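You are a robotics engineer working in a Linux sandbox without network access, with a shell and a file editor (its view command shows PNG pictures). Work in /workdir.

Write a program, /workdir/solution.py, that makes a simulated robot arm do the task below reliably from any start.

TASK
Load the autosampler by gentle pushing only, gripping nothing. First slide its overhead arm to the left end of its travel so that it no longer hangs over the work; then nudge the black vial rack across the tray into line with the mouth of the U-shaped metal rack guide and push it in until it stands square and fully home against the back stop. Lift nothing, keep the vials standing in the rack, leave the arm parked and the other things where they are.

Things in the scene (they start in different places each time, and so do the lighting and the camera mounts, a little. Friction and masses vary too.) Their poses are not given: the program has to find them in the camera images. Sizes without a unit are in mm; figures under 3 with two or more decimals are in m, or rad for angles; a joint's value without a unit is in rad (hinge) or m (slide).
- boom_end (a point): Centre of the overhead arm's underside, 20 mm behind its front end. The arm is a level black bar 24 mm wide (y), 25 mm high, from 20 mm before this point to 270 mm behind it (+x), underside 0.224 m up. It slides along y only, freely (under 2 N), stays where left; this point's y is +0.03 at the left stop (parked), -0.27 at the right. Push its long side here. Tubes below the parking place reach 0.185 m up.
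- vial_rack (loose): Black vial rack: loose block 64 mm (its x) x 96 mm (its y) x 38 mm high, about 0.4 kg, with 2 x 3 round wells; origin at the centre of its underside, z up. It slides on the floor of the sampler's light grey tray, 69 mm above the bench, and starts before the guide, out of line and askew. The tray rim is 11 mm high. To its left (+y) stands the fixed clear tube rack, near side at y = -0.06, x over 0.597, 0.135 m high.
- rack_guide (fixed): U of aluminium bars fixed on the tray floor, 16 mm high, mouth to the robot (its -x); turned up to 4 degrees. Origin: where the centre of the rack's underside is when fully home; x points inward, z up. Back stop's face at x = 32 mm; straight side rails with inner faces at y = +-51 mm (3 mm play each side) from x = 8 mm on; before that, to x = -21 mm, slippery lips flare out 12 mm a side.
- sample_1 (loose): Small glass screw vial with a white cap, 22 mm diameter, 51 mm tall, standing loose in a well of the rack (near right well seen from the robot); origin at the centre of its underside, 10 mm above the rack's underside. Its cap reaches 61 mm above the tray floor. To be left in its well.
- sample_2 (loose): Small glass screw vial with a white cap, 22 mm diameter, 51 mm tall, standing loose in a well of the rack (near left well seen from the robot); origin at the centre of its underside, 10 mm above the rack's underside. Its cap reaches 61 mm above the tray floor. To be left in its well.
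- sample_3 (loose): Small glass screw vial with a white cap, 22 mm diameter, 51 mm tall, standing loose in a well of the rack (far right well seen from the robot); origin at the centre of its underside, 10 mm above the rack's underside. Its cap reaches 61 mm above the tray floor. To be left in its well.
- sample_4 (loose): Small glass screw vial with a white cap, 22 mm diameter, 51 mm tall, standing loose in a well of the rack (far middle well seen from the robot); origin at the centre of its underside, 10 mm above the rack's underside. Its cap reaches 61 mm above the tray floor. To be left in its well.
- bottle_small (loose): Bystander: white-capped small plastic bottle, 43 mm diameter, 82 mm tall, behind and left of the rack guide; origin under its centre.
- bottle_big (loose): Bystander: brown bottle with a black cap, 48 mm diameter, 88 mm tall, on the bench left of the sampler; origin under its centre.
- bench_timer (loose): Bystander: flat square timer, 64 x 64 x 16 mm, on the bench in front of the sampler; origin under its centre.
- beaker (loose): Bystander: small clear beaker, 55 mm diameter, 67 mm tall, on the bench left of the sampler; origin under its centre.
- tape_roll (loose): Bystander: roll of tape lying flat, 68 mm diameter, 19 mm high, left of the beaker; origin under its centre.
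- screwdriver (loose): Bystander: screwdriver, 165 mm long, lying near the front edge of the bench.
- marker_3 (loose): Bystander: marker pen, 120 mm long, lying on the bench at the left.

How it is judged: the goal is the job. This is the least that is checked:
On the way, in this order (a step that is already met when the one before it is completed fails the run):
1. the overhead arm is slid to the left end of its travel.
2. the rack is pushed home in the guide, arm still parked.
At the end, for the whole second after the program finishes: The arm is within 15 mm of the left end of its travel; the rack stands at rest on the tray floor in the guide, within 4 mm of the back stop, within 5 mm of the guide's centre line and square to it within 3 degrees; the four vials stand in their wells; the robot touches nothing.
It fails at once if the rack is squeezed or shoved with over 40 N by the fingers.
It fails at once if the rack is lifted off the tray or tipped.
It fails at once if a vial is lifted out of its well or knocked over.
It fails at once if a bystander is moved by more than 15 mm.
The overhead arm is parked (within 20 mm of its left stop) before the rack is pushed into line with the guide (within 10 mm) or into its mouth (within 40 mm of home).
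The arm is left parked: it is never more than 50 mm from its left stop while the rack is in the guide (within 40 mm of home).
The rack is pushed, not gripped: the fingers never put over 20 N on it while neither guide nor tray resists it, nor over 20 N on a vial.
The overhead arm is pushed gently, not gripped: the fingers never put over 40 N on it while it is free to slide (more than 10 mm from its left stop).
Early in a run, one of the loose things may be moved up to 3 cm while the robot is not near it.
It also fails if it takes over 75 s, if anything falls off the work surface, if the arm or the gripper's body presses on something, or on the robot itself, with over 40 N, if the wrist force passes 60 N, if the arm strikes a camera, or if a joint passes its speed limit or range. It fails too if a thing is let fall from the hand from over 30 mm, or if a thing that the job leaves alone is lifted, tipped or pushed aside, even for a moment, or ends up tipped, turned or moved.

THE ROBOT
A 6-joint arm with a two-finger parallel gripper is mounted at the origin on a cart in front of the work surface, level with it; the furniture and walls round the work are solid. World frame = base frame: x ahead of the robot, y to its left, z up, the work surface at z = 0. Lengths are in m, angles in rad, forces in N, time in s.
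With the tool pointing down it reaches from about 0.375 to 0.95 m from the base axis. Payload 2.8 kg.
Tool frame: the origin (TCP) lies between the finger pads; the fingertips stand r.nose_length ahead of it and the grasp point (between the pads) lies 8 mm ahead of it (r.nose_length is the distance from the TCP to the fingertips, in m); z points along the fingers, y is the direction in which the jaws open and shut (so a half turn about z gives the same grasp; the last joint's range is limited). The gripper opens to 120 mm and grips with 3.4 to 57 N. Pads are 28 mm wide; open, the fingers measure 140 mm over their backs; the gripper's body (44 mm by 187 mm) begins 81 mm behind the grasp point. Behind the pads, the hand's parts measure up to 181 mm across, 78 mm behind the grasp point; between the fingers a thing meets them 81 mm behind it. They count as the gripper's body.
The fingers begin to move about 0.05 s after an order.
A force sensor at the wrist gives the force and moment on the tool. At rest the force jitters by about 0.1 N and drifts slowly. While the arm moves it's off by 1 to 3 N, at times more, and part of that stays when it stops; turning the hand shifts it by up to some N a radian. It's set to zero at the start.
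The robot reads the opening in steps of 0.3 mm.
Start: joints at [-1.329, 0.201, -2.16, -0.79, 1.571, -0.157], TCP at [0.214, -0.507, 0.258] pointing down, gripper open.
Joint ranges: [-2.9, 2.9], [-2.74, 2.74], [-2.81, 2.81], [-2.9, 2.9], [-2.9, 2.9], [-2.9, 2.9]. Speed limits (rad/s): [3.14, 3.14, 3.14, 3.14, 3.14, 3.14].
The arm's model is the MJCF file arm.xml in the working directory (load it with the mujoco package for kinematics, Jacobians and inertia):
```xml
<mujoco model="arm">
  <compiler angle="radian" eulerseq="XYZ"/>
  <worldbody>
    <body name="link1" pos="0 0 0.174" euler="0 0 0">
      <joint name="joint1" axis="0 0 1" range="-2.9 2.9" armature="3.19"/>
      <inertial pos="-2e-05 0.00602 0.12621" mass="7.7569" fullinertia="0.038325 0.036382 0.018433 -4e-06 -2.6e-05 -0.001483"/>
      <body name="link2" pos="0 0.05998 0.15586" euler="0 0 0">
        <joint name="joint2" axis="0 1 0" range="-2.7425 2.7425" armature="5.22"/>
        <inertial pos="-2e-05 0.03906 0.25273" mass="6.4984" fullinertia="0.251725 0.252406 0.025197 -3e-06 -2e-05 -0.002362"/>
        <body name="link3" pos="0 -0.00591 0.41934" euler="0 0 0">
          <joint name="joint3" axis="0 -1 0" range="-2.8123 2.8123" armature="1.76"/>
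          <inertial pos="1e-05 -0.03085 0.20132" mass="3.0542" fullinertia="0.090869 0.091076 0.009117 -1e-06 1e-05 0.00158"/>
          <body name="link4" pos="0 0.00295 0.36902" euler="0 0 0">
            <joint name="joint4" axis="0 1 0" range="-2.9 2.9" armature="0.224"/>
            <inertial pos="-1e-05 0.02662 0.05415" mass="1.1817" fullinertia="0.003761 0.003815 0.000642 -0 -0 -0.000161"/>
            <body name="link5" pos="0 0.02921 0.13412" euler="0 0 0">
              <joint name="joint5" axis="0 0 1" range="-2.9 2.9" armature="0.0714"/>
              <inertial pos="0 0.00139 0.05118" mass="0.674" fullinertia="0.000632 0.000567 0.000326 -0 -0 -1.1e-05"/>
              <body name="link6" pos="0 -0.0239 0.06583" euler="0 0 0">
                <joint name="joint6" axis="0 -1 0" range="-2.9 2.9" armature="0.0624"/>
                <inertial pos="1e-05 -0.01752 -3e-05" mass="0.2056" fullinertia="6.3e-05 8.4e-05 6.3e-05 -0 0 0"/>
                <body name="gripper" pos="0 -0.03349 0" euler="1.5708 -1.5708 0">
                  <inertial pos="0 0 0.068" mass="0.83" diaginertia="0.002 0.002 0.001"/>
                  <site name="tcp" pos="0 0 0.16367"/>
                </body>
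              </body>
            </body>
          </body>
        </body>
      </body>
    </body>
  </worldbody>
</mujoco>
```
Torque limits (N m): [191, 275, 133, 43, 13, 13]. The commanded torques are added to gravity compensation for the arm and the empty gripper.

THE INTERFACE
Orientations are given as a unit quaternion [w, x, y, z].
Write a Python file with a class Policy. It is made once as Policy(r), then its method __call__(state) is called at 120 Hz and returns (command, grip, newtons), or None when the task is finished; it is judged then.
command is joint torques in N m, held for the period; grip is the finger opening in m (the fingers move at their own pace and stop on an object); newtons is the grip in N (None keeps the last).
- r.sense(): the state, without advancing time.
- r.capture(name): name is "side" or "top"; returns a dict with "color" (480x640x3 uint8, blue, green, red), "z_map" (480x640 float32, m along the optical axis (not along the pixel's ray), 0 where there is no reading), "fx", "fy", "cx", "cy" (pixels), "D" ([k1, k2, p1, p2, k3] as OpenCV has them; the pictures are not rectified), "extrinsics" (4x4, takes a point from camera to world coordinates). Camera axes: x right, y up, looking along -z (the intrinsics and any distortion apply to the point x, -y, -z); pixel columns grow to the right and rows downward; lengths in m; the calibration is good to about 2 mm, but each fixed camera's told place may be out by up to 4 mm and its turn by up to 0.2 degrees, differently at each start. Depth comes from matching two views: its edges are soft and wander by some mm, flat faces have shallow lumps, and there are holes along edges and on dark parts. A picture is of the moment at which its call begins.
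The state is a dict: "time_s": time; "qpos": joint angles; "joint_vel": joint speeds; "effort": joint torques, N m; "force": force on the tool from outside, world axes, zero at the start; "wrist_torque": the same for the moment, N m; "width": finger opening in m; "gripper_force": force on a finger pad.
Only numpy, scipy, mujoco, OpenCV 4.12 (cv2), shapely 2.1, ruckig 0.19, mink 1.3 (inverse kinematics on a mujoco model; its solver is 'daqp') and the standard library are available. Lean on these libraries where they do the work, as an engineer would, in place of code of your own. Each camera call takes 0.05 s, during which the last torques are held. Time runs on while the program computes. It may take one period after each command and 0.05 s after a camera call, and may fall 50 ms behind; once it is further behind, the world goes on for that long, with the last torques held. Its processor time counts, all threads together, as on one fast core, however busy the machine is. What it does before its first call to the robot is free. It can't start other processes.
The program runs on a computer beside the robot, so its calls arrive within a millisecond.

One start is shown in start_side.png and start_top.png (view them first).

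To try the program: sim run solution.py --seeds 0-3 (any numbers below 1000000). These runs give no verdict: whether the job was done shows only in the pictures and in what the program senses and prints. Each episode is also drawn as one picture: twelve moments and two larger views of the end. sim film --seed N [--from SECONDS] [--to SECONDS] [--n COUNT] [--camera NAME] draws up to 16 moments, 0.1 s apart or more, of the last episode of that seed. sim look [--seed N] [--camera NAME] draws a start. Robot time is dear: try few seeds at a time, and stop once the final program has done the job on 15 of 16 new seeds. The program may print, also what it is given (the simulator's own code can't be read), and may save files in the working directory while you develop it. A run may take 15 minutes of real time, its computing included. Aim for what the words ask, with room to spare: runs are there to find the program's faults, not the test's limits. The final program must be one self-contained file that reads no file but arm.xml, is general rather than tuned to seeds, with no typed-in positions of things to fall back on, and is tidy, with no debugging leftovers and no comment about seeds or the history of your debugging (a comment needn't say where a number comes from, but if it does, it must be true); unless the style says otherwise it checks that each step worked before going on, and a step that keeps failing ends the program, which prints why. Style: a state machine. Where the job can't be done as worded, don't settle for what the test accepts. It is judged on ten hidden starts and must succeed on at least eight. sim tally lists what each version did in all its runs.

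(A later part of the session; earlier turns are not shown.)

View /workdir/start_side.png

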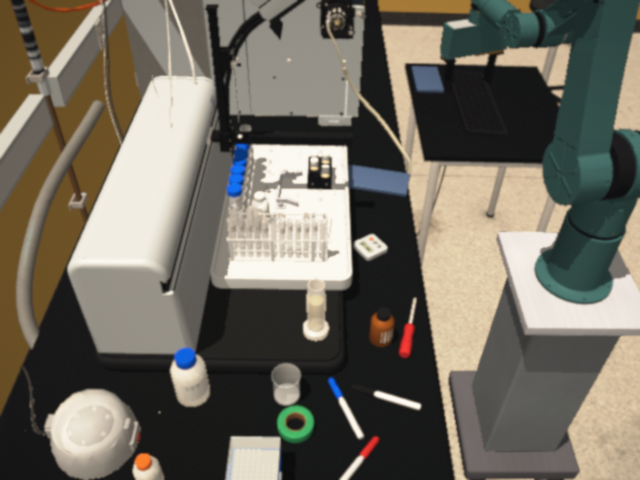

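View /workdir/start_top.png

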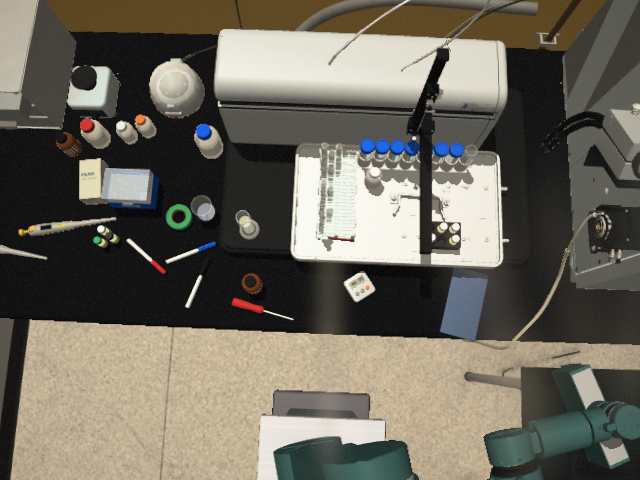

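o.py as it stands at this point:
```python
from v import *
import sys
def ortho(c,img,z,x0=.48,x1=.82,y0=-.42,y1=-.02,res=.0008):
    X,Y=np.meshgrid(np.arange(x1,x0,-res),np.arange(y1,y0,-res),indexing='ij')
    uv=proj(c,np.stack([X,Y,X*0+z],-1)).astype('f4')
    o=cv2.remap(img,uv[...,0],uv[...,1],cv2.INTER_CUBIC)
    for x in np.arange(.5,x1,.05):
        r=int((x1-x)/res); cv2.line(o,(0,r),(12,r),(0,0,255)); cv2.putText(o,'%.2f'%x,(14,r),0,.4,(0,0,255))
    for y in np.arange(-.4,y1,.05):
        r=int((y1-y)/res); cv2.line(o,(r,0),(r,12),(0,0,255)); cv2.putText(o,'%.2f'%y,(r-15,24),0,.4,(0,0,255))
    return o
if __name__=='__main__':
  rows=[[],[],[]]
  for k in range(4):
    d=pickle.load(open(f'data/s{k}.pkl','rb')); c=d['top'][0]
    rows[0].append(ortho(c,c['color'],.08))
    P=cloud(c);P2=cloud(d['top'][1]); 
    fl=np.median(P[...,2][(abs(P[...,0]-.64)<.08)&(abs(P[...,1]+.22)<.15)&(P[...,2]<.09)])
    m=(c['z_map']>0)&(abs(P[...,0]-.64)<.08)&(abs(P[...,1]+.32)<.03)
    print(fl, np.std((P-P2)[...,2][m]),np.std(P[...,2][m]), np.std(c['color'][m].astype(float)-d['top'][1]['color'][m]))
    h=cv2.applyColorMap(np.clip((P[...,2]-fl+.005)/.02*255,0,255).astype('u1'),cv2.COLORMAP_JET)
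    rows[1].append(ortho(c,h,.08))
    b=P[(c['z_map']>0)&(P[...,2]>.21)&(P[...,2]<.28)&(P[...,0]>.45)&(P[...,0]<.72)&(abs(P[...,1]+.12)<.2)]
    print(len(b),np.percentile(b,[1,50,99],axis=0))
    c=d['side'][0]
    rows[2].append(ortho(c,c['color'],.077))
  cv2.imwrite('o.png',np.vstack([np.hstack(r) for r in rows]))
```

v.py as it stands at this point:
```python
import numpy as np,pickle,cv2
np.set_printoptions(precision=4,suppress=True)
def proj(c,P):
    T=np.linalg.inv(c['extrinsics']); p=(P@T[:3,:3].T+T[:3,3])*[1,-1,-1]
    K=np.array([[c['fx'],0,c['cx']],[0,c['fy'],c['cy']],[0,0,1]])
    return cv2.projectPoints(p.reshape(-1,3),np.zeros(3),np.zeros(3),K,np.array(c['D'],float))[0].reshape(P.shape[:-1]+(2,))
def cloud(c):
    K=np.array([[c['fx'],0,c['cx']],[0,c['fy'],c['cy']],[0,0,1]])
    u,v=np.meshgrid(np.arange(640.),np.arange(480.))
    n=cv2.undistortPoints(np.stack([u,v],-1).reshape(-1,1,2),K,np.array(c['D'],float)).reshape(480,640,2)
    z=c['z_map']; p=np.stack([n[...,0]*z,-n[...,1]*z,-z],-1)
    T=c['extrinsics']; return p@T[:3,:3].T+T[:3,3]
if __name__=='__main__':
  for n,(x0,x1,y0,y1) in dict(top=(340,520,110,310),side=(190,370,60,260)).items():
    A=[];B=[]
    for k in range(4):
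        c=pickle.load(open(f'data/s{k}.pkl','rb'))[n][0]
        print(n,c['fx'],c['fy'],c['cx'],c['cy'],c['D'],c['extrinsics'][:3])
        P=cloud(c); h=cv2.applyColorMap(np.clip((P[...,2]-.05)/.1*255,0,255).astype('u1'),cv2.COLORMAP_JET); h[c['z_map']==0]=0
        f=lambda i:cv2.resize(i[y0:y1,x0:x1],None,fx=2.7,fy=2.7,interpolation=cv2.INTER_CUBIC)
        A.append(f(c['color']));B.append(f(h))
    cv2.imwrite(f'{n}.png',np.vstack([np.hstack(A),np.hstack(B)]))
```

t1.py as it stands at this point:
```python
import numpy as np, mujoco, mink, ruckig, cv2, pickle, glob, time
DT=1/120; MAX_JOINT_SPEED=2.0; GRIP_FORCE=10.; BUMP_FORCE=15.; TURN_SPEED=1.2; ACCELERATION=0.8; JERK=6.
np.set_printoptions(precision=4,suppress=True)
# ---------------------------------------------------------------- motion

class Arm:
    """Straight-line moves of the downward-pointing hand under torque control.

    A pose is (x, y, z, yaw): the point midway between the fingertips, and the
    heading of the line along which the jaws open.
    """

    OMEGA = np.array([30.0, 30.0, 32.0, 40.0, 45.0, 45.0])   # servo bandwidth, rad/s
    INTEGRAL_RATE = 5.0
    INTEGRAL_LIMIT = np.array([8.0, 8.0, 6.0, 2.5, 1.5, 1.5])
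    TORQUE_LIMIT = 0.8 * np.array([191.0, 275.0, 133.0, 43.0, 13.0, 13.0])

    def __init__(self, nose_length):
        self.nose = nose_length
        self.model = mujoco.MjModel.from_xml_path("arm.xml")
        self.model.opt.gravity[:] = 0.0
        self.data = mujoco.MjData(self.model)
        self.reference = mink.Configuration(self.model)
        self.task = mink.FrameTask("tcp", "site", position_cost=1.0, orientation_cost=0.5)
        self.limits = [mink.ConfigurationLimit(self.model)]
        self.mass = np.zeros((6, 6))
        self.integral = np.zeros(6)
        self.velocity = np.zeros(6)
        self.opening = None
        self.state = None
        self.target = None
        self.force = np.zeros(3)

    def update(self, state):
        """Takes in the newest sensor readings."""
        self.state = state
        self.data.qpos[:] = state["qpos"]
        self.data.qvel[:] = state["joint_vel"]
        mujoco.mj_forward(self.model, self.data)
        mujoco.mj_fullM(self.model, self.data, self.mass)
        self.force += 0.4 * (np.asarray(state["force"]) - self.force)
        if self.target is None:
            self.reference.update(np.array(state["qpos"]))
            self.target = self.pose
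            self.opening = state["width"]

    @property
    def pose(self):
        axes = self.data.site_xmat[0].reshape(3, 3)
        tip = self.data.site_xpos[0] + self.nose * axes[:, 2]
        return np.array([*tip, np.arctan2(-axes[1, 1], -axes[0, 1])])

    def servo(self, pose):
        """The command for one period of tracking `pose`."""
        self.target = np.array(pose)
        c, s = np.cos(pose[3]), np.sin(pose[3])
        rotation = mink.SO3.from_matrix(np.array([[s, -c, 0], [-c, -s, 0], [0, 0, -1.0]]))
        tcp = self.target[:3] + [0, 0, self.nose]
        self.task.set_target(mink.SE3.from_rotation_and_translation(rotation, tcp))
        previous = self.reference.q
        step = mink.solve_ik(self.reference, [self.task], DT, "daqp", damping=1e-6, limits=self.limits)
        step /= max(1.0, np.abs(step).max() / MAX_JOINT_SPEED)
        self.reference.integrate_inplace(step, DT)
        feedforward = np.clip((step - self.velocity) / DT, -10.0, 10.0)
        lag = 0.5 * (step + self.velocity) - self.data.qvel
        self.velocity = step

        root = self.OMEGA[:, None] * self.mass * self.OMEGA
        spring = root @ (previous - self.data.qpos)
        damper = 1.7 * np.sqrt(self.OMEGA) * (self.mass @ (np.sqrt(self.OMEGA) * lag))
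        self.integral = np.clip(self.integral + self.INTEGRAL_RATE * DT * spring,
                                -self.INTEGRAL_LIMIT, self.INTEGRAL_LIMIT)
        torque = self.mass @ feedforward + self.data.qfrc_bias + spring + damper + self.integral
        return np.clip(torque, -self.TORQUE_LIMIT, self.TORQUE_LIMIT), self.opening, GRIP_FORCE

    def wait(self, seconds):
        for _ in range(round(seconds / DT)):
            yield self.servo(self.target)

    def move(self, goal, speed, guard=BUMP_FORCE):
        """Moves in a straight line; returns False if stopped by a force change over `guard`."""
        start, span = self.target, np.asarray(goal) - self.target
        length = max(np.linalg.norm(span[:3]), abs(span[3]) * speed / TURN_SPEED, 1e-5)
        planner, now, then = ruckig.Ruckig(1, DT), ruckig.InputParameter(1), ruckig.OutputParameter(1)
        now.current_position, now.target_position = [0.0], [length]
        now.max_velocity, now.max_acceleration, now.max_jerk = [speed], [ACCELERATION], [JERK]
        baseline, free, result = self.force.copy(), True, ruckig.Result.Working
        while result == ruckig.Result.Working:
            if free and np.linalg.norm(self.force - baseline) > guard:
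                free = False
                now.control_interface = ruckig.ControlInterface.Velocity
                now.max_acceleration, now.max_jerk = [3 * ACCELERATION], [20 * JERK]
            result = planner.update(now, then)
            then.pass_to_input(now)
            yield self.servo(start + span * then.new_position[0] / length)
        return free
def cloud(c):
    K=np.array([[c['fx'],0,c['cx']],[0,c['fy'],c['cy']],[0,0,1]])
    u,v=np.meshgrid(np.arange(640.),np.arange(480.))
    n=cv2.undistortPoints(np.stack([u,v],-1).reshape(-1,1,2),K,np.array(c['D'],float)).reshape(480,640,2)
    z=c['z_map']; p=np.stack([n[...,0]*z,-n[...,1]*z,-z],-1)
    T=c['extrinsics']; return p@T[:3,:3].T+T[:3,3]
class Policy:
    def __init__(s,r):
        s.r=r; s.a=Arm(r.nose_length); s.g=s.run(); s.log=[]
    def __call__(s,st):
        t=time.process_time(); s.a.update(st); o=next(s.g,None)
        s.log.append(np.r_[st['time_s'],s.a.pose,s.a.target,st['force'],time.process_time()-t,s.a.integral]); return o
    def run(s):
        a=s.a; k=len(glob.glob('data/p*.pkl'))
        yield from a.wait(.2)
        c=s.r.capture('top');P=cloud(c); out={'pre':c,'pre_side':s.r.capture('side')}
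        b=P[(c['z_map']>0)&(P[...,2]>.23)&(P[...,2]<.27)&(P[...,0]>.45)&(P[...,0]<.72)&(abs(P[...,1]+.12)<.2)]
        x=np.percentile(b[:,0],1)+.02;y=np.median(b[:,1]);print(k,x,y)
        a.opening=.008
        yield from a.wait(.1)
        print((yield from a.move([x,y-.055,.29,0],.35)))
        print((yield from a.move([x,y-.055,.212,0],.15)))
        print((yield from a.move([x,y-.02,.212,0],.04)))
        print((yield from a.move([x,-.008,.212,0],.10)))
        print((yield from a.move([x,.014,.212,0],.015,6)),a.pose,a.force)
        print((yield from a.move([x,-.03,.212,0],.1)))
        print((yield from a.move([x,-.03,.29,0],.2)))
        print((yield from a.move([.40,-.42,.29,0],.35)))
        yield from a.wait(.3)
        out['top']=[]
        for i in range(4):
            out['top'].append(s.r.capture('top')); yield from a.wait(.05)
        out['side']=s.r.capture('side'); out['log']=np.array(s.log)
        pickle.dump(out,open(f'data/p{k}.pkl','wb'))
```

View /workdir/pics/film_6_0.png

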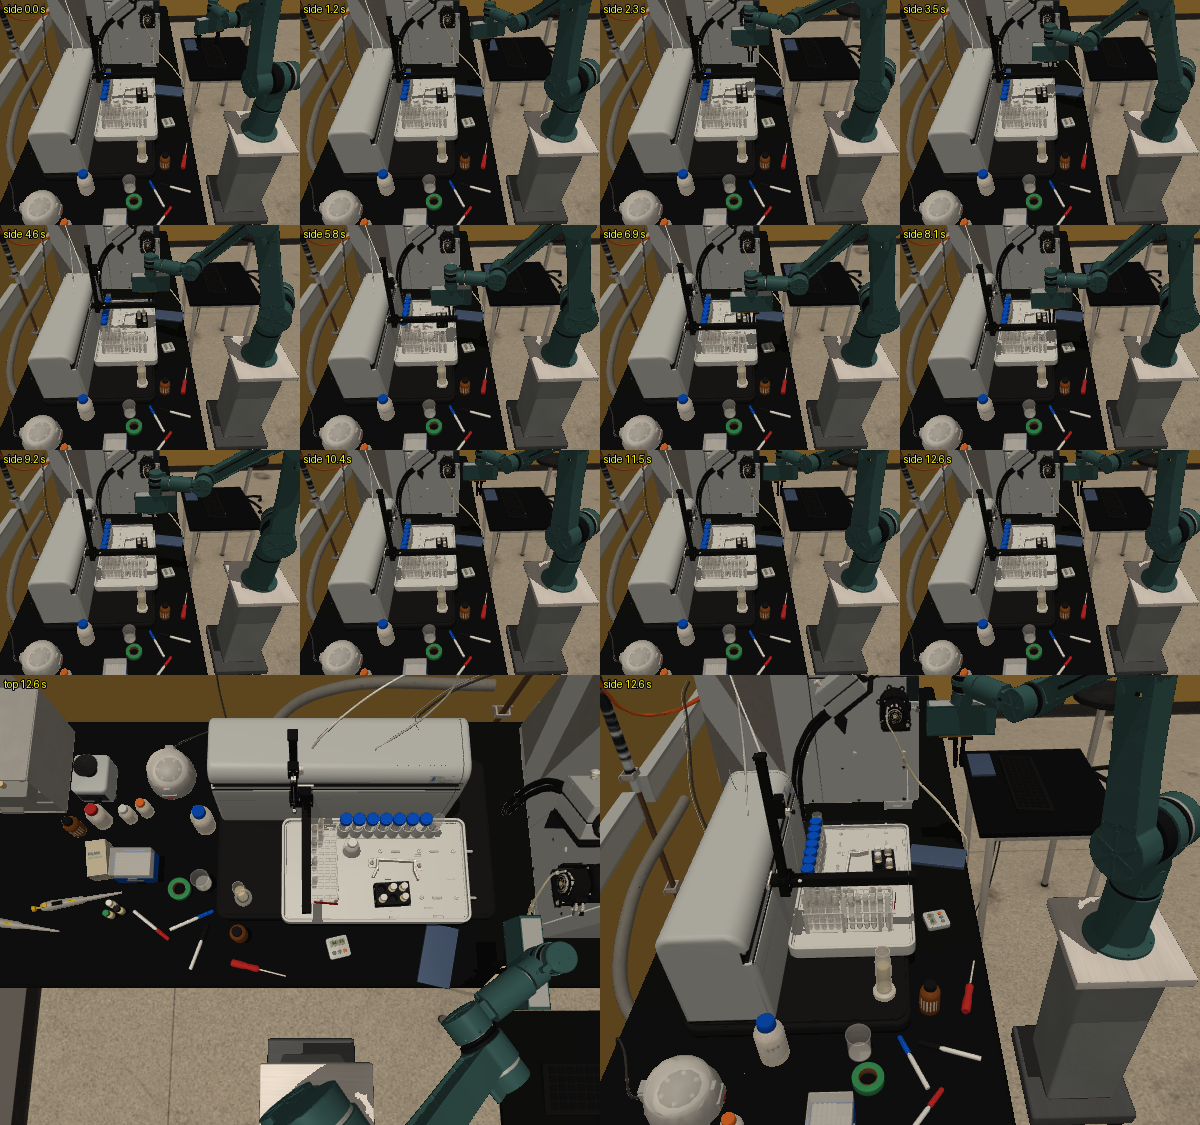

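```bash
cd /workdir; sed -i 's/\[.40,-.42,.29,0\]/[.37,-.38,.29,0]/' t1.py; sim run t1.py --seeds 1-7 | grep -v True
cat > o2.py <<'E'
from o import *
import glob
T=[]
for k in range(8):
    d=pickle.load(open(f'data/p{k}.pkl','rb')); c=d['top'][0]
    im=np.mean([t['color'] for t in d['top']],0).astype('u1')
    T.append(ortho(c,im,.085,.56,.78,-.36,-.11,.0005))
cv2.imwrite('o.png',np.vstack([np.hstack(T[:4]),np.hstack(T[4:])]))
E
python o2.py
```

View /workdir/o.png

```text
seed 1: ran (12.62 s)
  peaks (forces smoothed over 0.04 s; joint_speed as a share of its limit): {'wrist_N': 7.13, 'joint_speed': 0.4}
  printed:
    1 0.563192378179407 -0.20131652260743188
    False [ 0.5634  0.0035  0.2116 -0.0014] [ 1.0657 -7.0853 -1.5866]
seed 2: ran (12.17 s)
  peaks (forces smoothed over 0.04 s; joint_speed as a share of its limit): {'wrist_N': 7.07, 'joint_speed': 0.4}
  printed:
    1 0.5661681812043903 -0.14388732127759854
    False [ 0.5664  0.0035  0.2116 -0.0014] [ 1.3745 -7.0503 -1.655 ]
seed 3: ran (12.9 s)
  peaks (forces smoothed over 0.04 s; joint_speed as a share of its limit): {'wrist_N': 7.02, 'joint_speed': 0.4}
  printed:
    1 0.5672048007192758 -0.23156116168313812
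    False [ 0.5674  0.0035  0.2116 -0.0014] [ 1.4316 -7.2031 -1.9504]
seed 4: ran (12.37 s)
  peaks (forces smoothed over 0.04 s; joint_speed as a share of its limit): {'wrist_N': 7.05, 'joint_speed': 0.4}
  printed:
    1 0.5638002642906167 -0.1719735377136745
    False [ 0.564   0.0035  0.2116 -0.0014] [ 1.5633 -6.6581 -1.7517]
seed 5: ran (12.62 s)
  peaks (forces smoothed over 0.04 s; joint_speed as a share of its limit): {'wrist_N': 7.01, 'joint_speed': 0.4}
  printed:
    2 0.5656264250065466 -0.2012151217201312
    False [ 0.5659  0.0035  0.2116 -0.0014] [ 1.6723 -7.0372 -1.9513]
seed 6: ran (12.72 s)
  peaks (forces smoothed over 0.04 s; joint_speed as a share of its limit): {'wrist_N': 7.01, 'joint_speed': 0.4}
  printed:
    2 0.5668012541098042 -0.21029778420282208
    False [ 0.567   0.0035  0.2115 -0.0014] [ 1.7498 -7.1852 -1.8511]
seed 7: ran (11.84 s)
  peaks (forces smoothed over 0.04 s; joint_speed as a share of its limit): {'wrist_N': 7.5, 'joint_speed': 0.4}
  printed:
    2 0.5655764739867201 -0.10434435438945802
    False [ 0.5658  0.0035  0.2116 -0.0015] [ 1.7957 -7.4074 -1.6617]
seed 1 drawn, picture: /workdir/pics/film_13_1.png
seed 2 drawn, picture: /workdir/pics/film_13_2.png
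seed 3 drawn, picture: /workdir/pics/film_13_3.png
seed 4 drawn, picture: /workdir/pics/film_13_4.png
seed 5 drawn, picture: /workdir/pics/film_13_5.png
seed 6 drawn, picture: /workdir/pics/film_13_6.png
seed 7 drawn, picture: /workdir/pics/film_13_7.png
7 run
Traceback (most recent call last):
  File "/workdir/o2.py", line 5, in <module>
    d=pickle.load(open(f'data/p{k}.pkl','rb')); c=d['top'][0]
                  ~~~~^^^^^^^^^^^^^^^^^^^^^^^
FileNotFoundError: [Errno 2] No such file or directory: 'data/p3.pkl'
```

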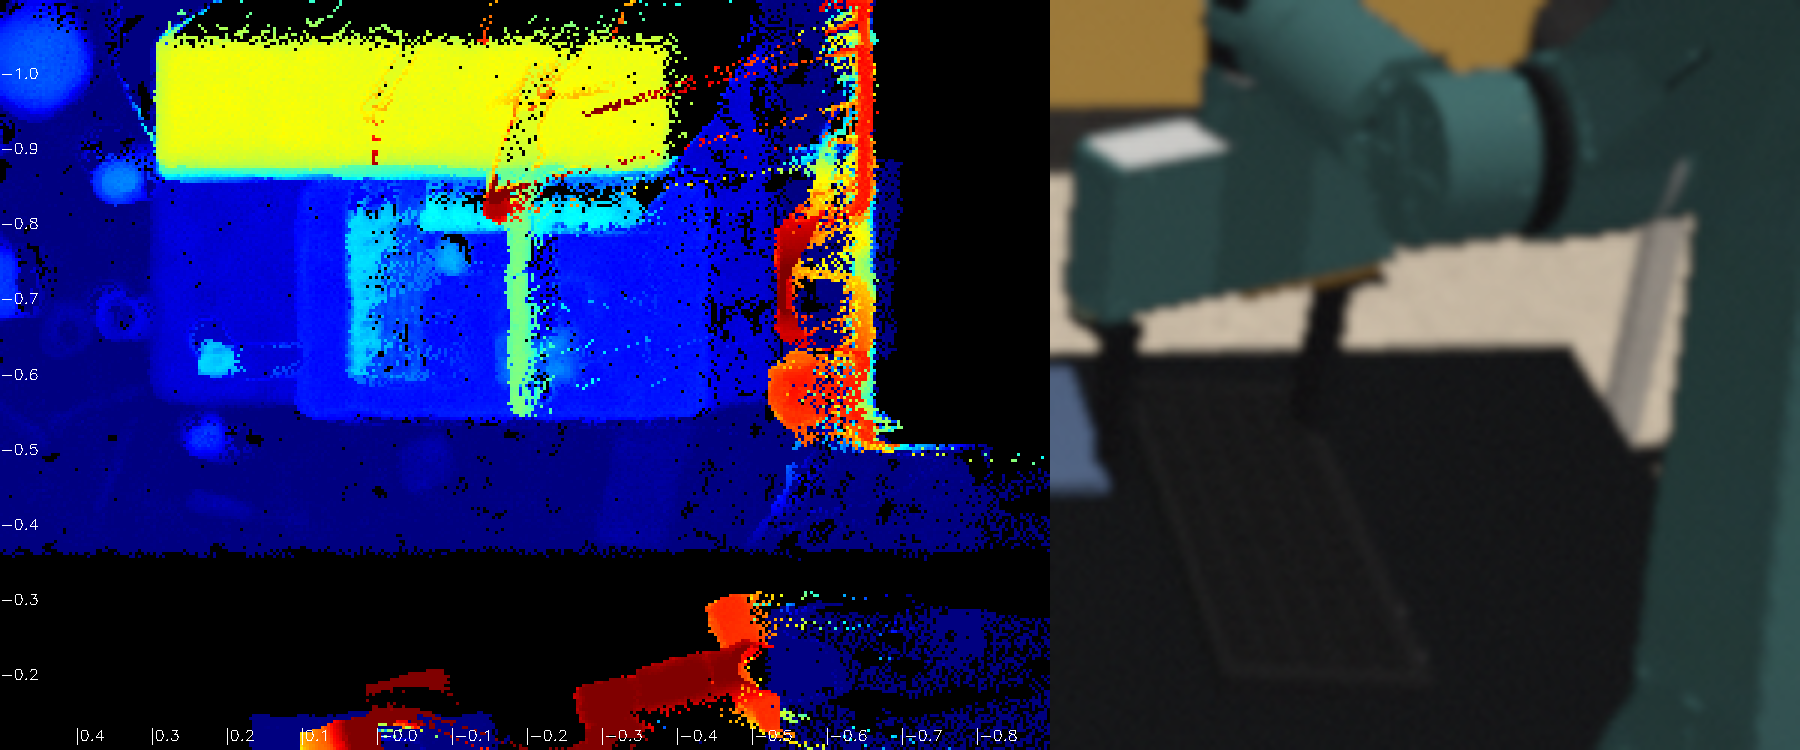

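```bash
cd /workdir; cat > o2.py <<'E'
from o import *
T=[];U=[]
for k in range(3):
    d=pickle.load(open(f'data/p{k}.pkl','rb')); c=d['top'][0]
    im=np.mean([t['color'] for t in d['top']],0).astype('u1')
    T.append(ortho(c,im,.085,.56,.78,-.36,-.11,.0004))
    u,v=proj(c,np.array([[.67,-.23,.08]]))[0].astype(int)
    U.append(cv2.resize(im[v-40:v+40,u-48:u+48],(T[0].shape[1],521),interpolation=0))
cv2.imwrite('o.png',np.vstack([np.hstack(T),np.hstack(U)]))
E
python o2.py
```

View /workdir/o.png

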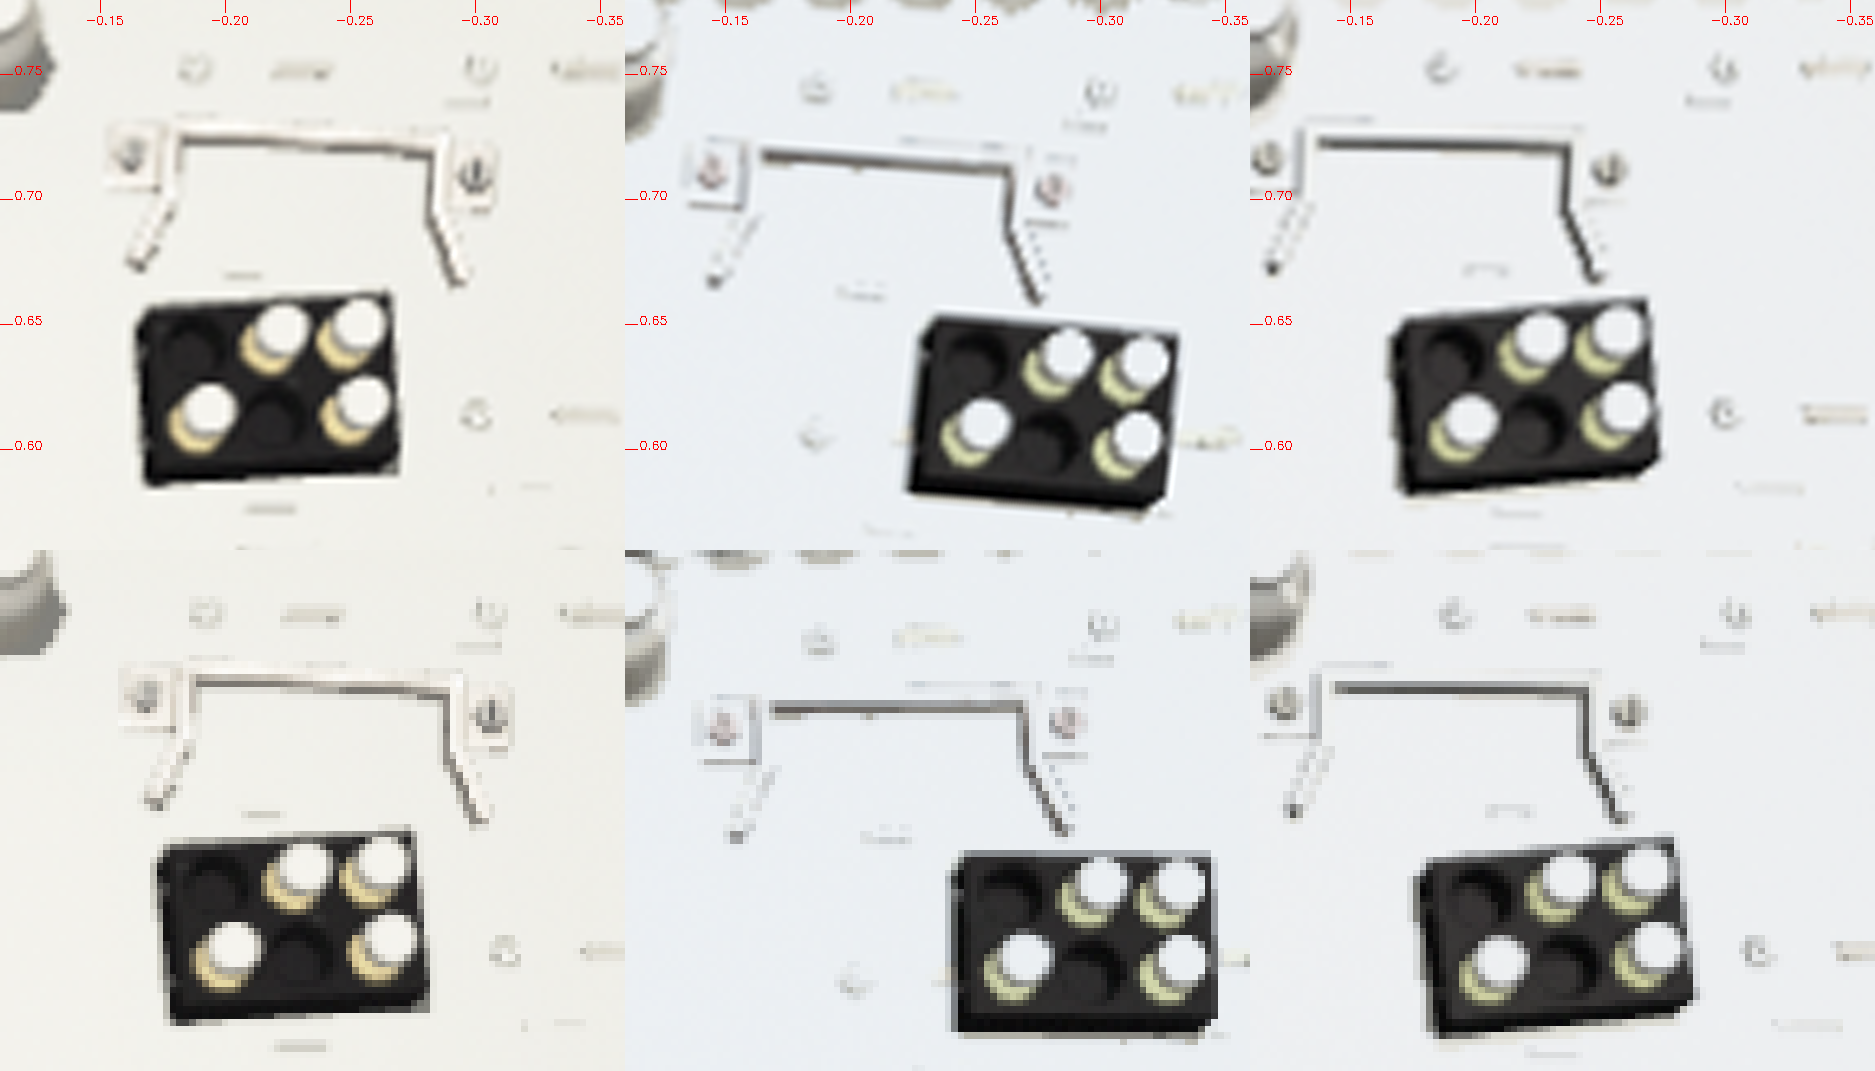

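```bash
cd /workdir; cat > head_part.py <<'E'
"""Loads the autosampler by pushing: parks the boom, lines up the rack, seats it in the guide.

A state machine alternates between looking (top camera, hand withdrawn) and one
force-guarded push, so every push is checked before the next one is chosen:

    CHECK_BOOM -> PARK_BOOM  -> WITHDRAW -> CHECK_BOOM
               -> CHECK_RACK -> ALIGN_RACK or SEAT_RACK -> WITHDRAW -> CHECK_BOOM
                             -> DONE
"""
from collections import Counter
from enum import Enum, auto

import cv2
import mink
import mujoco
import numpy as np
import ruckig
from scipy import ndimage, optimize

# Lengths are in m, angles in rad, forces in N. A planar pose is (x, y, yaw).
DT = 1 / 120

# Dimensions of the sampler and the hand.
BOOM_UNDERSIDE, BOOM_TOP, BOOM_HALF_WIDTH = 0.224, 0.249, 0.012
BOOM_PUSH_POINT = 0.020                    # behind its front end
BOOM_LEFT_STOP, BOOM_RIGHT_STOP = 0.03, -0.27
TRAY_FLOOR = 0.069
TUBE_RACK_SIDE = -0.06
RACK_HALF = np.array([0.032, 0.048])
RACK_HEIGHT = 0.038
GUIDE_HEIGHT = 0.016
# Inner faces turned to the top camera: back stop, right rail, right lip.
GUIDE_FACES = np.array([[0.032, 0.051], [0.032, -0.051], [0.008, -0.051], [-0.021, -0.063]])
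FINGER_HALF_WIDTH, FINGER_THICKNESS = 0.014, 0.010

# Where the camera searches.
SEARCH_X = (0.47, 0.79)
SEARCH_Y = (-0.44, TUBE_RACK_SIDE)

# Motion.
LOOK_POSE = np.array([0.37, -0.38, 0.29, 0.0])     # clear of the top camera's view of the tray
ABOVE_BOOM, ABOVE_VIALS = 0.29, 0.155              # fingertip heights for travelling
BOOM_PUSH_HEIGHT = 0.212                           # between the tubes and the boom's underside
SIDE_PUSH_HEIGHT = TRAY_FLOOR + 0.020              # clears the guide
HOME_PUSH_HEIGHT = TRAY_FLOOR + 0.015              # clears the rim, below the top of the back stop
BOOM_OPENING, SIDE_OPENING, HOME_OPENING = 0.008, 0.026, 0.056
STANDOFF = 0.014                                   # gap left beside the rack when lowering
STOP_ZONE = 0.012                                  # crept through, either side of an expected stop
TRAVEL_SPEED, LOWER_SPEED, BOOM_SPEED, RACK_SPEED, CREEP_SPEED = 0.35, 0.05, 0.10, 0.03, 0.012
TURN_SPEED, MAX_JOINT_SPEED, ACCELERATION, JERK = 1.2, 2.0, 0.8, 6.0
GRIP_FORCE, BUMP_FORCE, PUSH_FORCE, STOP_FORCE = 10.0, 15.0, 8.0, 6.0

# Acceptance.
IN_LINE = 0.004
IN_MOUTH = -0.040                                  # from here on the lips do the lining up
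HOME_TOLERANCE = np.array([0.0025, 0.004, np.radians(2.5)])
MAX_TRIES = 4
LAST_PUSH_TIME = 60.0


def rotation(yaw):
    c, s = np.cos(yaw), np.sin(yaw)
    return np.array([[c, -s], [s, c]])


def to_world(frame, points):
    return np.asarray(points) @ rotation(frame[2]).T + frame[:2]


def to_frame(frame, points):
    return (np.asarray(points) - frame[:2]) @ rotation(frame[2])


def relative_pose(frame, pose):
    return np.array([*to_frame(frame, pose[:2]), pose[2] - frame[2]])


# ---------------------------------------------------------------- perception

class View:
    """One picture, with the geometry to sample it at world points."""

    def __init__(self, shot):
        self.grey = cv2.cvtColor(shot["color"], cv2.COLOR_BGR2GRAY).astype(np.float32)
        self.depth = shot["z_map"]
        self.matrix = np.array([[shot["fx"], 0, shot["cx"]], [0, shot["fy"], shot["cy"]], [0, 0, 1]])
        self.distortion = np.asarray(shot["D"], float)
        self.axes = shot["extrinsics"][:3, :3] * [1, -1, -1]
        self.origin = shot["extrinsics"][:3, 3]

    def project(self, xy, z):
        """Pixels (column, row) of world points; quicker than cv2.projectPoints on big grids."""
        points = np.dstack([xy[..., 0], xy[..., 1], np.broadcast_to(z, xy.shape[:-1])])
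        x, y, depth = np.moveaxis((points.reshape(*xy.shape[:-1], 3) - self.origin) @ self.axes, -1, 0)
        x, y = x / depth, y / depth
        k1, k2, p1, p2, k3 = self.distortion
        r2 = x * x + y * y
        radial = 1 + r2 * (k1 + r2 * (k2 + r2 * k3))
        u = x * radial + 2 * p1 * x * y + p2 * (r2 + 2 * x * x)
        v = y * radial + 2 * p2 * x * y + p1 * (r2 + 2 * y * y)
        return self.matrix[0, 0] * u + self.matrix[0, 2], self.matrix[1, 1] * v + self.matrix[1, 2]

    def brightness(self, xy, z):
        u, v = self.project(xy, z)
        return ndimage.map_coordinates(self.grey, [v, u], order=1, mode="nearest")

    def cloud(self, x_range, y_range, z):
        """World points of the pixels that cover a level rectangle."""
        u, v = self.project(np.array([(x, y) for x in x_range for y in y_range]), z)
        top, left = max(int(v.min()), 0), max(int(u.min()), 0)
        rows, columns = np.nonzero(self.depth[top:int(v.max()), left:int(u.max())])
        rows, columns = rows + top, columns + left
        if len(rows) == 0:
            return np.empty((0, 3))
        pixels = np.column_stack([columns, rows]).astype(float)
        rays = cv2.undistortPoints(pixels[:, None], self.matrix, self.distortion)[:, 0]
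        rays = np.column_stack([rays, np.ones(len(rays))])
        return rays * self.depth[rows, columns][:, None] @ self.axes.T + self.origin


def along(a, b, count, margin=0.08):
    """Points on the segment a-b, and the unit normal to its left."""
    direction = (b - a) / np.linalg.norm(b - a)
    points = a + np.linspace(margin, 1 - margin, count)[:, None] * (b - a)
    return points, np.tile([-direction[1], direction[0]], (count, 1))


def refine(score, pose):
    """The planar pose near `pose` at which `score` peaks."""
    scale = np.array([0.002, 0.002, np.radians(2)])
    best = optimize.minimize(lambda step: -score(pose + step * scale), np.zeros(3), method="Nelder-Mead",
                             options=dict(initial_simplex=np.vstack([np.zeros(3), np.eye(3)]),
                                          xatol=0.02, fatol=np.inf, maxfev=150))
    return pose + best.x * scale


def find_boom(view):
    """(x of the push point, y) of the boom, or None."""
    span = (BOOM_RIGHT_STOP - 0.035, BOOM_LEFT_STOP + 0.035)
    x, y, z = view.cloud(SEARCH_X, span, BOOM_TOP).T
    level = (np.abs(z - BOOM_TOP) < 0.015) & (x > SEARCH_X[0]) & (x < SEARCH_X[1] - 0.04)
    if level.sum() < 100:
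        return None
    bar = level & (np.abs(y - np.median(y[level])) < 2 * BOOM_HALF_WIDTH)
    if bar.sum() < 100 or np.ptp(x[bar]) < 0.1:
        return None
    return np.array([np.percentile(x[bar], 1) + BOOM_PUSH_POINT, np.median(y[bar])])


def boom_centre_line(view, boom):
    """The boom's y, sharpened by its dark outline against the light tray."""
    xs = boom[0] + np.linspace(0.0, 0.15, 40)
    ys = boom[1] + np.arange(-0.008, 0.008, 0.00025)
    contrast = np.zeros(len(ys))
    for side in (-1, 1):
        facing = side * (view.origin[1] - boom[1]) > BOOM_HALF_WIDTH
        for sign in (-1, 1):
            edge = np.stack(np.meshgrid(xs, ys + side * (BOOM_HALF_WIDTH + sign * 0.002)), -1)
            contrast += sign * view.brightness(edge, BOOM_UNDERSIDE if facing else BOOM_TOP).mean(1)
    return ys[contrast.argmax()]


def find_rack(view):
    """Planar pose of the rack, from its dark outline on the light tray, or None."""
    cell = 0.002
    grid = np.stack(np.meshgrid(np.arange(*SEARCH_X, cell), np.arange(*SEARCH_Y, cell), indexing="ij"), -1)
    plan = view.brightness(grid, TRAY_FLOOR + RACK_HEIGHT / 2)
    dark = (plan < 0.38 * np.percentile(plan, 70)).astype(np.uint8)
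    candidates = []
    for contour in cv2.findContours(dark, cv2.RETR_EXTERNAL, cv2.CHAIN_APPROX_NONE)[0]:
        cells = contour[:, 0]
        centre, size, angle = cv2.minAreaRect((1000 * grid[cells[:, 1], cells[:, 0]]).astype(np.float32))
        misfit = np.abs(np.sort(size) / 1000 - 2 * RACK_HALF).max()
        yaw = np.radians((angle + (90 if size[0] > size[1] else 0) + 90) % 180 - 90)
        candidates.append((misfit, centre[0] / 1000, centre[1] / 1000, yaw))
    if not candidates or min(candidates)[0] > 0.02:
        return None
    pose = np.array(min(candidates)[1:])

    corners = RACK_HALF * [[1, 1], [1, -1], [-1, -1], [-1, 1], [1, 1]]
    points, normals = map(np.vstack, zip(*(along(a, b, 24) for a, b in zip(corners, corners[1:]))))
    # The outline is the lower edge of a side that faces the camera, the upper edge of the others.
    facing = ((to_frame(pose, view.origin[:2]) - points) * normals).sum(1) > 0
    heights = TRAY_FLOOR + np.where(facing, 0.0, RACK_HEIGHT)
    probes = np.stack([points + 0.0015 * normals, points - 0.0015 * normals])

    def contrast(candidate):
        outside, inside = np.sqrt(view.brightness(to_world(candidate, probes), heights))
        return np.mean(outside - inside)

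    pose = refine(contrast, pose)
    return pose if contrast(pose) > 2.0 else None


def find_guide(view, rack):
    """Planar pose of the guide behind `rack`, from its shaded inner faces, or None."""
    # The normals point into the bars, away from the bay.
    faces = [along(a, b, count) for a, b, count in zip(GUIDE_FACES, GUIDE_FACES[1:], (24, 6, 8))]
    points, normals = map(np.vstack, zip(*faces))
    face_of = np.repeat(np.arange(len(faces)), [len(face[0]) for face in faces])

    # Coarse: slide the shape over a plan of thin dark lines; every face has to find support.
    cell, reach = 0.002, 36
    xs = rack[0] + np.arange(0.02 - reach * cell, 0.13 + reach * cell, cell)
    ys = rack[1] + np.arange(-0.12 - reach * cell, 0.12 + reach * cell, cell)
    grid = np.stack(np.meshgrid(xs, ys, indexing="ij"), -1)
    plan = view.brightness(grid, TRAY_FLOOR + GUIDE_HEIGHT / 2)
    lines = np.minimum(cv2.morphologyEx(plan, cv2.MORPH_BLACKHAT, np.ones((7, 7))), 80.0)
    lines[(np.abs(to_frame(rack, grid)) < RACK_HALF + 0.005).all(-1)] = 0.0
    centres = grid[reach:-reach, reach:-reach]
    height, width = centres.shape[:2]
    candidates = []
    for yaw in np.radians([-4, -2, 0, 2, 4]):
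        shifts = np.rint(points @ rotation(yaw).T / cell).astype(int) + reach
        samples = np.array([lines[i:i + height, j:j + width] for i, j in shifts])
        support = np.prod([samples[face_of == k].mean(0) for k in range(len(faces))], 0) ** (1 / len(faces))
        candidates.append((support.max(), *centres[np.unravel_index(support.argmax(), support.shape)], yaw))
    if max(candidates)[0] < 15.0:
        return None

    # Fine: the step from each shaded face to the lit top of its bar, which shadows do not shift.
    probes = np.stack([points + 0.0015 * normals, points - 0.0015 * normals])

    def contrast(candidate):
        top, face = view.brightness(to_world(candidate, probes), TRAY_FLOOR + GUIDE_HEIGHT)
        return np.mean(top - face)

    pose = refine(contrast, np.array(max(candidates)[1:]))
    return pose if abs(pose[2]) < np.radians(6) else None


E
cat > tail_part.py <<'E'


# ---------------------------------------------------------------- state machine

class State(Enum):
    CHECK_BOOM = auto()
    PARK_BOOM = auto()
    CHECK_RACK = auto()
    ALIGN_RACK = auto()
    SEAT_RACK = auto()
    WITHDRAW = auto()
    DONE = auto()
    FAILED = auto()


class StepFailed(Exception):
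    """A step went wrong; the hand withdraws, and the scene is looked at afresh."""


class Policy:
    def __init__(self, r):
        self.robot = r
        self.arm = Arm(r.nose_length)
        self.handlers = {
            State.CHECK_BOOM: self.check_boom, State.PARK_BOOM: self.park_boom,
            State.CHECK_RACK: self.check_rack, State.ALIGN_RACK: self.align_rack,
            State.SEAT_RACK: self.seat_rack, State.WITHDRAW: self.withdraw,
        }
        self.pushes = Counter()
        self.failures = Counter()
        self.boom = self.rack = self.guide = None    # as the camera sees them
        self.camera_shift = np.zeros(2)              # true position minus seen position
        self.boom_stop_felt = self.back_stop_felt = False
        self.clear_height = ABOVE_BOOM
        self.commands = self.run()

    def __call__(self, state):
        self.arm.update(state)
        return next(self.commands, None)

    def report(self, text):
        print(f"{self.arm.state['time_s']:5.1f} s  {text}")

    def run(self):
        state = State.CHECK_BOOM
        while state in self.handlers:
            try:
                state = yield from self.handlers[state]()
            except StepFailed as reason:
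                self.report(f"{state.name} failed: {reason}")
                self.failures[state] += 1
                state = State.WITHDRAW if self.failures[state] < MAX_TRIES else State.FAILED
        if state is State.FAILED:
            self.report("giving up: the job is not done")
            yield from self.lift()
        else:
            self.report("done: boom parked, rack home")
        yield from self.arm.wait(0.2)

    def attempt(self, push, reason):
        """Passes on to the state `push`, unless its tries or the time have run out."""
        self.report(reason)
        self.pushes[push] += 1
        if self.pushes[push] > MAX_TRIES:
            self.report(f"{push.name} has not worked in {MAX_TRIES} tries")
        elif self.arm.state["time_s"] > LAST_PUSH_TIME:
            self.report(f"no time left for {push.name}")
        else:
            return push
        return State.FAILED

    # -- looking

    def look(self):
        yield from self.arm.wait(0.15)
        return View(self.robot.capture("top"))

    def check_boom(self):
        view = yield from self.look()
        self.boom = find_boom(view)
        if self.boom is None:
            raise StepFailed("the boom is not in sight")
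        if not self.boom_stop_felt or self.boom[1] < BOOM_LEFT_STOP - 0.012:
            return self.attempt(State.PARK_BOOM, f"boom at y = {self.boom[1]:+.3f} m, to be parked")
        # The boom on its stop is a landmark that takes out the camera's sideways error.
        self.camera_shift[1] = BOOM_LEFT_STOP - boom_centre_line(view, self.boom)
        return State.CHECK_RACK

    def check_rack(self):
        view = yield from self.look()
        self.rack = find_rack(view)
        if self.rack is None:
            raise StepFailed("the rack is not in sight")
        if self.guide is None:
            yield from self.arm.wait(0.1)
            self.guide = find_guide(view, self.rack)
            if self.guide is None:
                raise StepFailed("the guide is not in sight")
        yield from self.arm.wait(0.1)
        error = relative_pose(self.guide, self.rack)
        where = (f"rack {-1000 * error[0]:.1f} mm short of home, {1000 * error[1]:+.1f} mm off line, "
                 f"{np.degrees(error[2]):+.1f} deg askew")
        if self.back_stop_felt and (np.abs(error) < HOME_TOLERANCE).all():
            self.report(where)
            return State.DONE
        if abs(error[1]) > IN_LINE and error[0] < IN_MOUTH:
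            return self.attempt(State.ALIGN_RACK, where)
        return self.attempt(State.SEAT_RACK, where)

    # -- pushing

    def park_boom(self):
        x, y = self.boom
        reach = BOOM_HALF_WIDTH + FINGER_HALF_WIDTH
        stop = BOOM_LEFT_STOP - reach

        def hand(hand_y):
            return np.array([x, hand_y, BOOM_PUSH_HEIGHT, 0.0])

        yield from self.approach(hand(y - reach - 0.022), BOOM_OPENING, ABOVE_BOOM)
        yield from self.arm.move(hand(min(y - reach + 0.006, stop - STOP_ZONE)), RACK_SPEED, PUSH_FORCE)
        self.boom_stop_felt = yield from self.push_to_stop(hand(stop - STOP_ZONE), hand(stop + STOP_ZONE / 2),
                                                           BOOM_SPEED)
        short = stop - self.arm.pose[1]
        yield from self.arm.move(hand(self.arm.target[1] - 0.025), BOOM_SPEED)
        if not self.boom_stop_felt or short > 0.005:
            self.boom_stop_felt = False
            raise StepFailed("the boom's left stop was not felt where it should be")
        return State.WITHDRAW

    def align_rack(self):
        """Pushes the rack's short side with two spread fingers, which also squares it."""
        x, y, yaw = relative_pose(self.guide, self.rack)
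        side = np.sign(y)
        reach = RACK_HALF[1] + FINGER_HALF_WIDTH
        face_x = x - side * RACK_HALF[1] * np.sin(yaw)
        skew = (SIDE_OPENING / 2 + FINGER_THICKNESS) * abs(np.sin(yaw))

        def hand(hand_y):
            return self.hand_pose([face_x, hand_y], SIDE_PUSH_HEIGHT, 0.0)

        start = hand(y + side * (reach + skew + STANDOFF))
        overlap = start[1] + FINGER_HALF_WIDTH + 0.005 - TUBE_RACK_SIDE
        if overlap > STANDOFF - 0.004:
            raise StepFailed("no room for the fingers between the rack and the tube rack")
        start[1] -= max(overlap, 0.0)
        yield from self.approach(start, SIDE_OPENING, ABOVE_VIALS)
        free = yield from self.arm.move(hand(side * reach), RACK_SPEED, PUSH_FORCE)
        yield from self.arm.wait(0.15)
        yield from self.back_off(start)
        if not free:
            raise StepFailed("the rack met something on its way into line")
        return State.WITHDRAW

    def seat_rack(self):
        """Pushes the rack's near side with two spread fingers until the back stop is felt."""
        x, y, yaw = relative_pose(self.guide, self.rack)
        reach = RACK_HALF[0] + FINGER_HALF_WIDTH
        face_y = y - RACK_HALF[0] * np.sin(yaw)
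        skew = (HOME_OPENING / 2 + FINGER_THICKNESS) * abs(np.sin(yaw))

        def hand(hand_x, hand_y):
            return self.hand_pose([hand_x - reach, hand_y], HOME_PUSH_HEIGHT, np.pi / 2)

        start = hand(x - skew - STANDOFF, face_y)
        yield from self.approach(start, HOME_OPENING, ABOVE_VIALS)
        self.back_stop_felt = yield from self.push_to_stop(hand(-STOP_ZONE, 0.0), hand(STOP_ZONE, 0.0), RACK_SPEED)
        yield from self.back_off(start)
        if not self.back_stop_felt:
            raise StepFailed("the back stop was not felt")
        return State.WITHDRAW

    def withdraw(self):
        yield from self.lift()
        yield from self.travel(np.array([*LOOK_POSE[:3], self.arm.target[3]]))
        return State.CHECK_BOOM

    # -- shared moves

    def hand_pose(self, point, height, yaw):
        """A hand pose in the world from a point and a heading in the guide's frame."""
        return np.array([*(to_world(self.guide, point) + self.camera_shift), height, self.guide[2] + yaw])

    def travel(self, pose):
        if not (yield from self.arm.move(pose, TRAVEL_SPEED)):
            raise StepFailed("the hand met something on its way")

    def lift(self):
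        pose = self.arm.target.copy()
        pose[2] = max(pose[2], self.clear_height)
        yield from self.arm.move(pose, TRAVEL_SPEED / 2)

    def approach(self, pose, opening, clear_height):
        """Sets the jaws, travels to above `pose` and lowers the fingers to it."""
        self.arm.opening, self.clear_height = opening, clear_height
        yield from self.travel(np.array([*pose[:2], clear_height, pose[3]]))
        yield from self.arm.wait(0.1)
        if abs(self.arm.state["width"] - opening) > 0.003:
            raise StepFailed("the jaws did not reach their opening")
        if not (yield from self.arm.move(pose, LOWER_SPEED, PUSH_FORCE)):
            raise StepFailed("the fingers met something on their way down")

    def push_to_stop(self, near, beyond, speed):
        """Pushes to `near`, then creeps towards `beyond`; returns whether a stop was felt."""
        if not (yield from self.arm.move(near, speed, PUSH_FORCE)):
            return True
        return not (yield from self.arm.move(beyond, CREEP_SPEED, STOP_FORCE))

    def back_off(self, start):
        """Retraces the end of a push that began at `start`, so the fingers rise clear of the rack."""
        back = start - self.arm.target
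        share = min(1.0, STANDOFF / max(np.linalg.norm(back[:3]), 1e-6))
        yield from self.arm.move(self.arm.target + share * back, LOWER_SPEED, np.inf)
E
cat head_part.py arm_part.py tail_part.py > solution.py
cat > pt.py <<'E'
import pickle,time,glob,sys
from solution import *
import v
np.set_printoptions(precision=4,suppress=True)
T=[]
for f in sorted(glob.glob(sys.argv[1])):
    d=pickle.load(open(f,'rb'))
    for c in d['top'][:2]:
        t=time.process_time();V=View(c);b=find_boom(V);cl=boom_centre_line(V,b);t1=time.process_time();r=find_rack(V);t2=time.process_time();g=find_guide(V,r) if r is not None else None;t3=time.process_time()
        print(f,b,'%.4f'%cl,r,g,None if g is None else relative_pose(g,r),np.diff([t,t1,t2,t3]))
    if g is None: continue
    u0,v0=[int(a[0]) for a in V.project(np.array([[.66,-.23]]),.08)];u0-=52;v0-=40;S=6
    im=cv2.resize(c['color'][v0:v0+80,u0:u0+104],None,fx=S,fy=S,interpolation=cv2.INTER_CUBIC)
    def dr(p,pts,z,col):
        u,w=V.project(to_world(p,pts),z);cv2.polylines(im,[np.int32(np.c_[(u-u0+.5)*S,(w-v0+.5)*S])],0,col,1)
    for z in(0,.038):dr(r,RACK_HALF*[[1,1],[1,-1],[-1,-1],[-1,1],[1,1]],.069+z,(0,0,255))
    for z in(0,.016):dr(g,np.vstack([GUIDE_FACES[:1:-1]*[1,-1],GUIDE_FACES]),.069+z,(0,200,0))
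    T.append(im)
cv2.imwrite('o.png',np.hstack(T))
E
python pt.py 'data/p*.pkl'
```

View /workdir/o.png

```text
data/p0.pkl [0.5703 0.0291] 0.0298 [ 0.6239 -0.2158  0.0502] [ 0.6921 -0.2315 -0.0576] [-0.069   0.0118  0.1078] [0.0085 0.0108 0.0104]
data/p0.pkl [0.5716 0.029 ] 0.0297 [ 0.6238 -0.2158  0.054 ] [ 0.6921 -0.2315 -0.0576] [-0.0691  0.0117  0.1116] [0.0067 0.0088 0.0089]
data/p1.pkl [0.565 0.03 ] 0.0305 [ 0.6144 -0.2754 -0.0734] [ 0.686  -0.2132 -0.0709] [-0.0671 -0.067  -0.0025] [0.0057 0.0087 0.0084]
data/p1.pkl [0.5652 0.0295] 0.0305 [ 0.6144 -0.2753 -0.0734] [ 0.686  -0.2132 -0.071 ] [-0.0671 -0.067  -0.0024] [0.0057 0.0072 0.0086]
data/p2.pkl [0.566  0.0289] 0.0312 [ 0.6209 -0.2187  0.0814] [ 0.6923 -0.1863 -0.0355] [-0.0702 -0.0349  0.117 ] [0.0055 0.0083 0.0076]
data/p2.pkl [0.5647 0.0285] 0.0310 [ 0.6209 -0.2187  0.0816] [ 0.6923 -0.1863 -0.0357] [-0.0702 -0.0349  0.1173] [0.0049 0.0078 0.0073]
```

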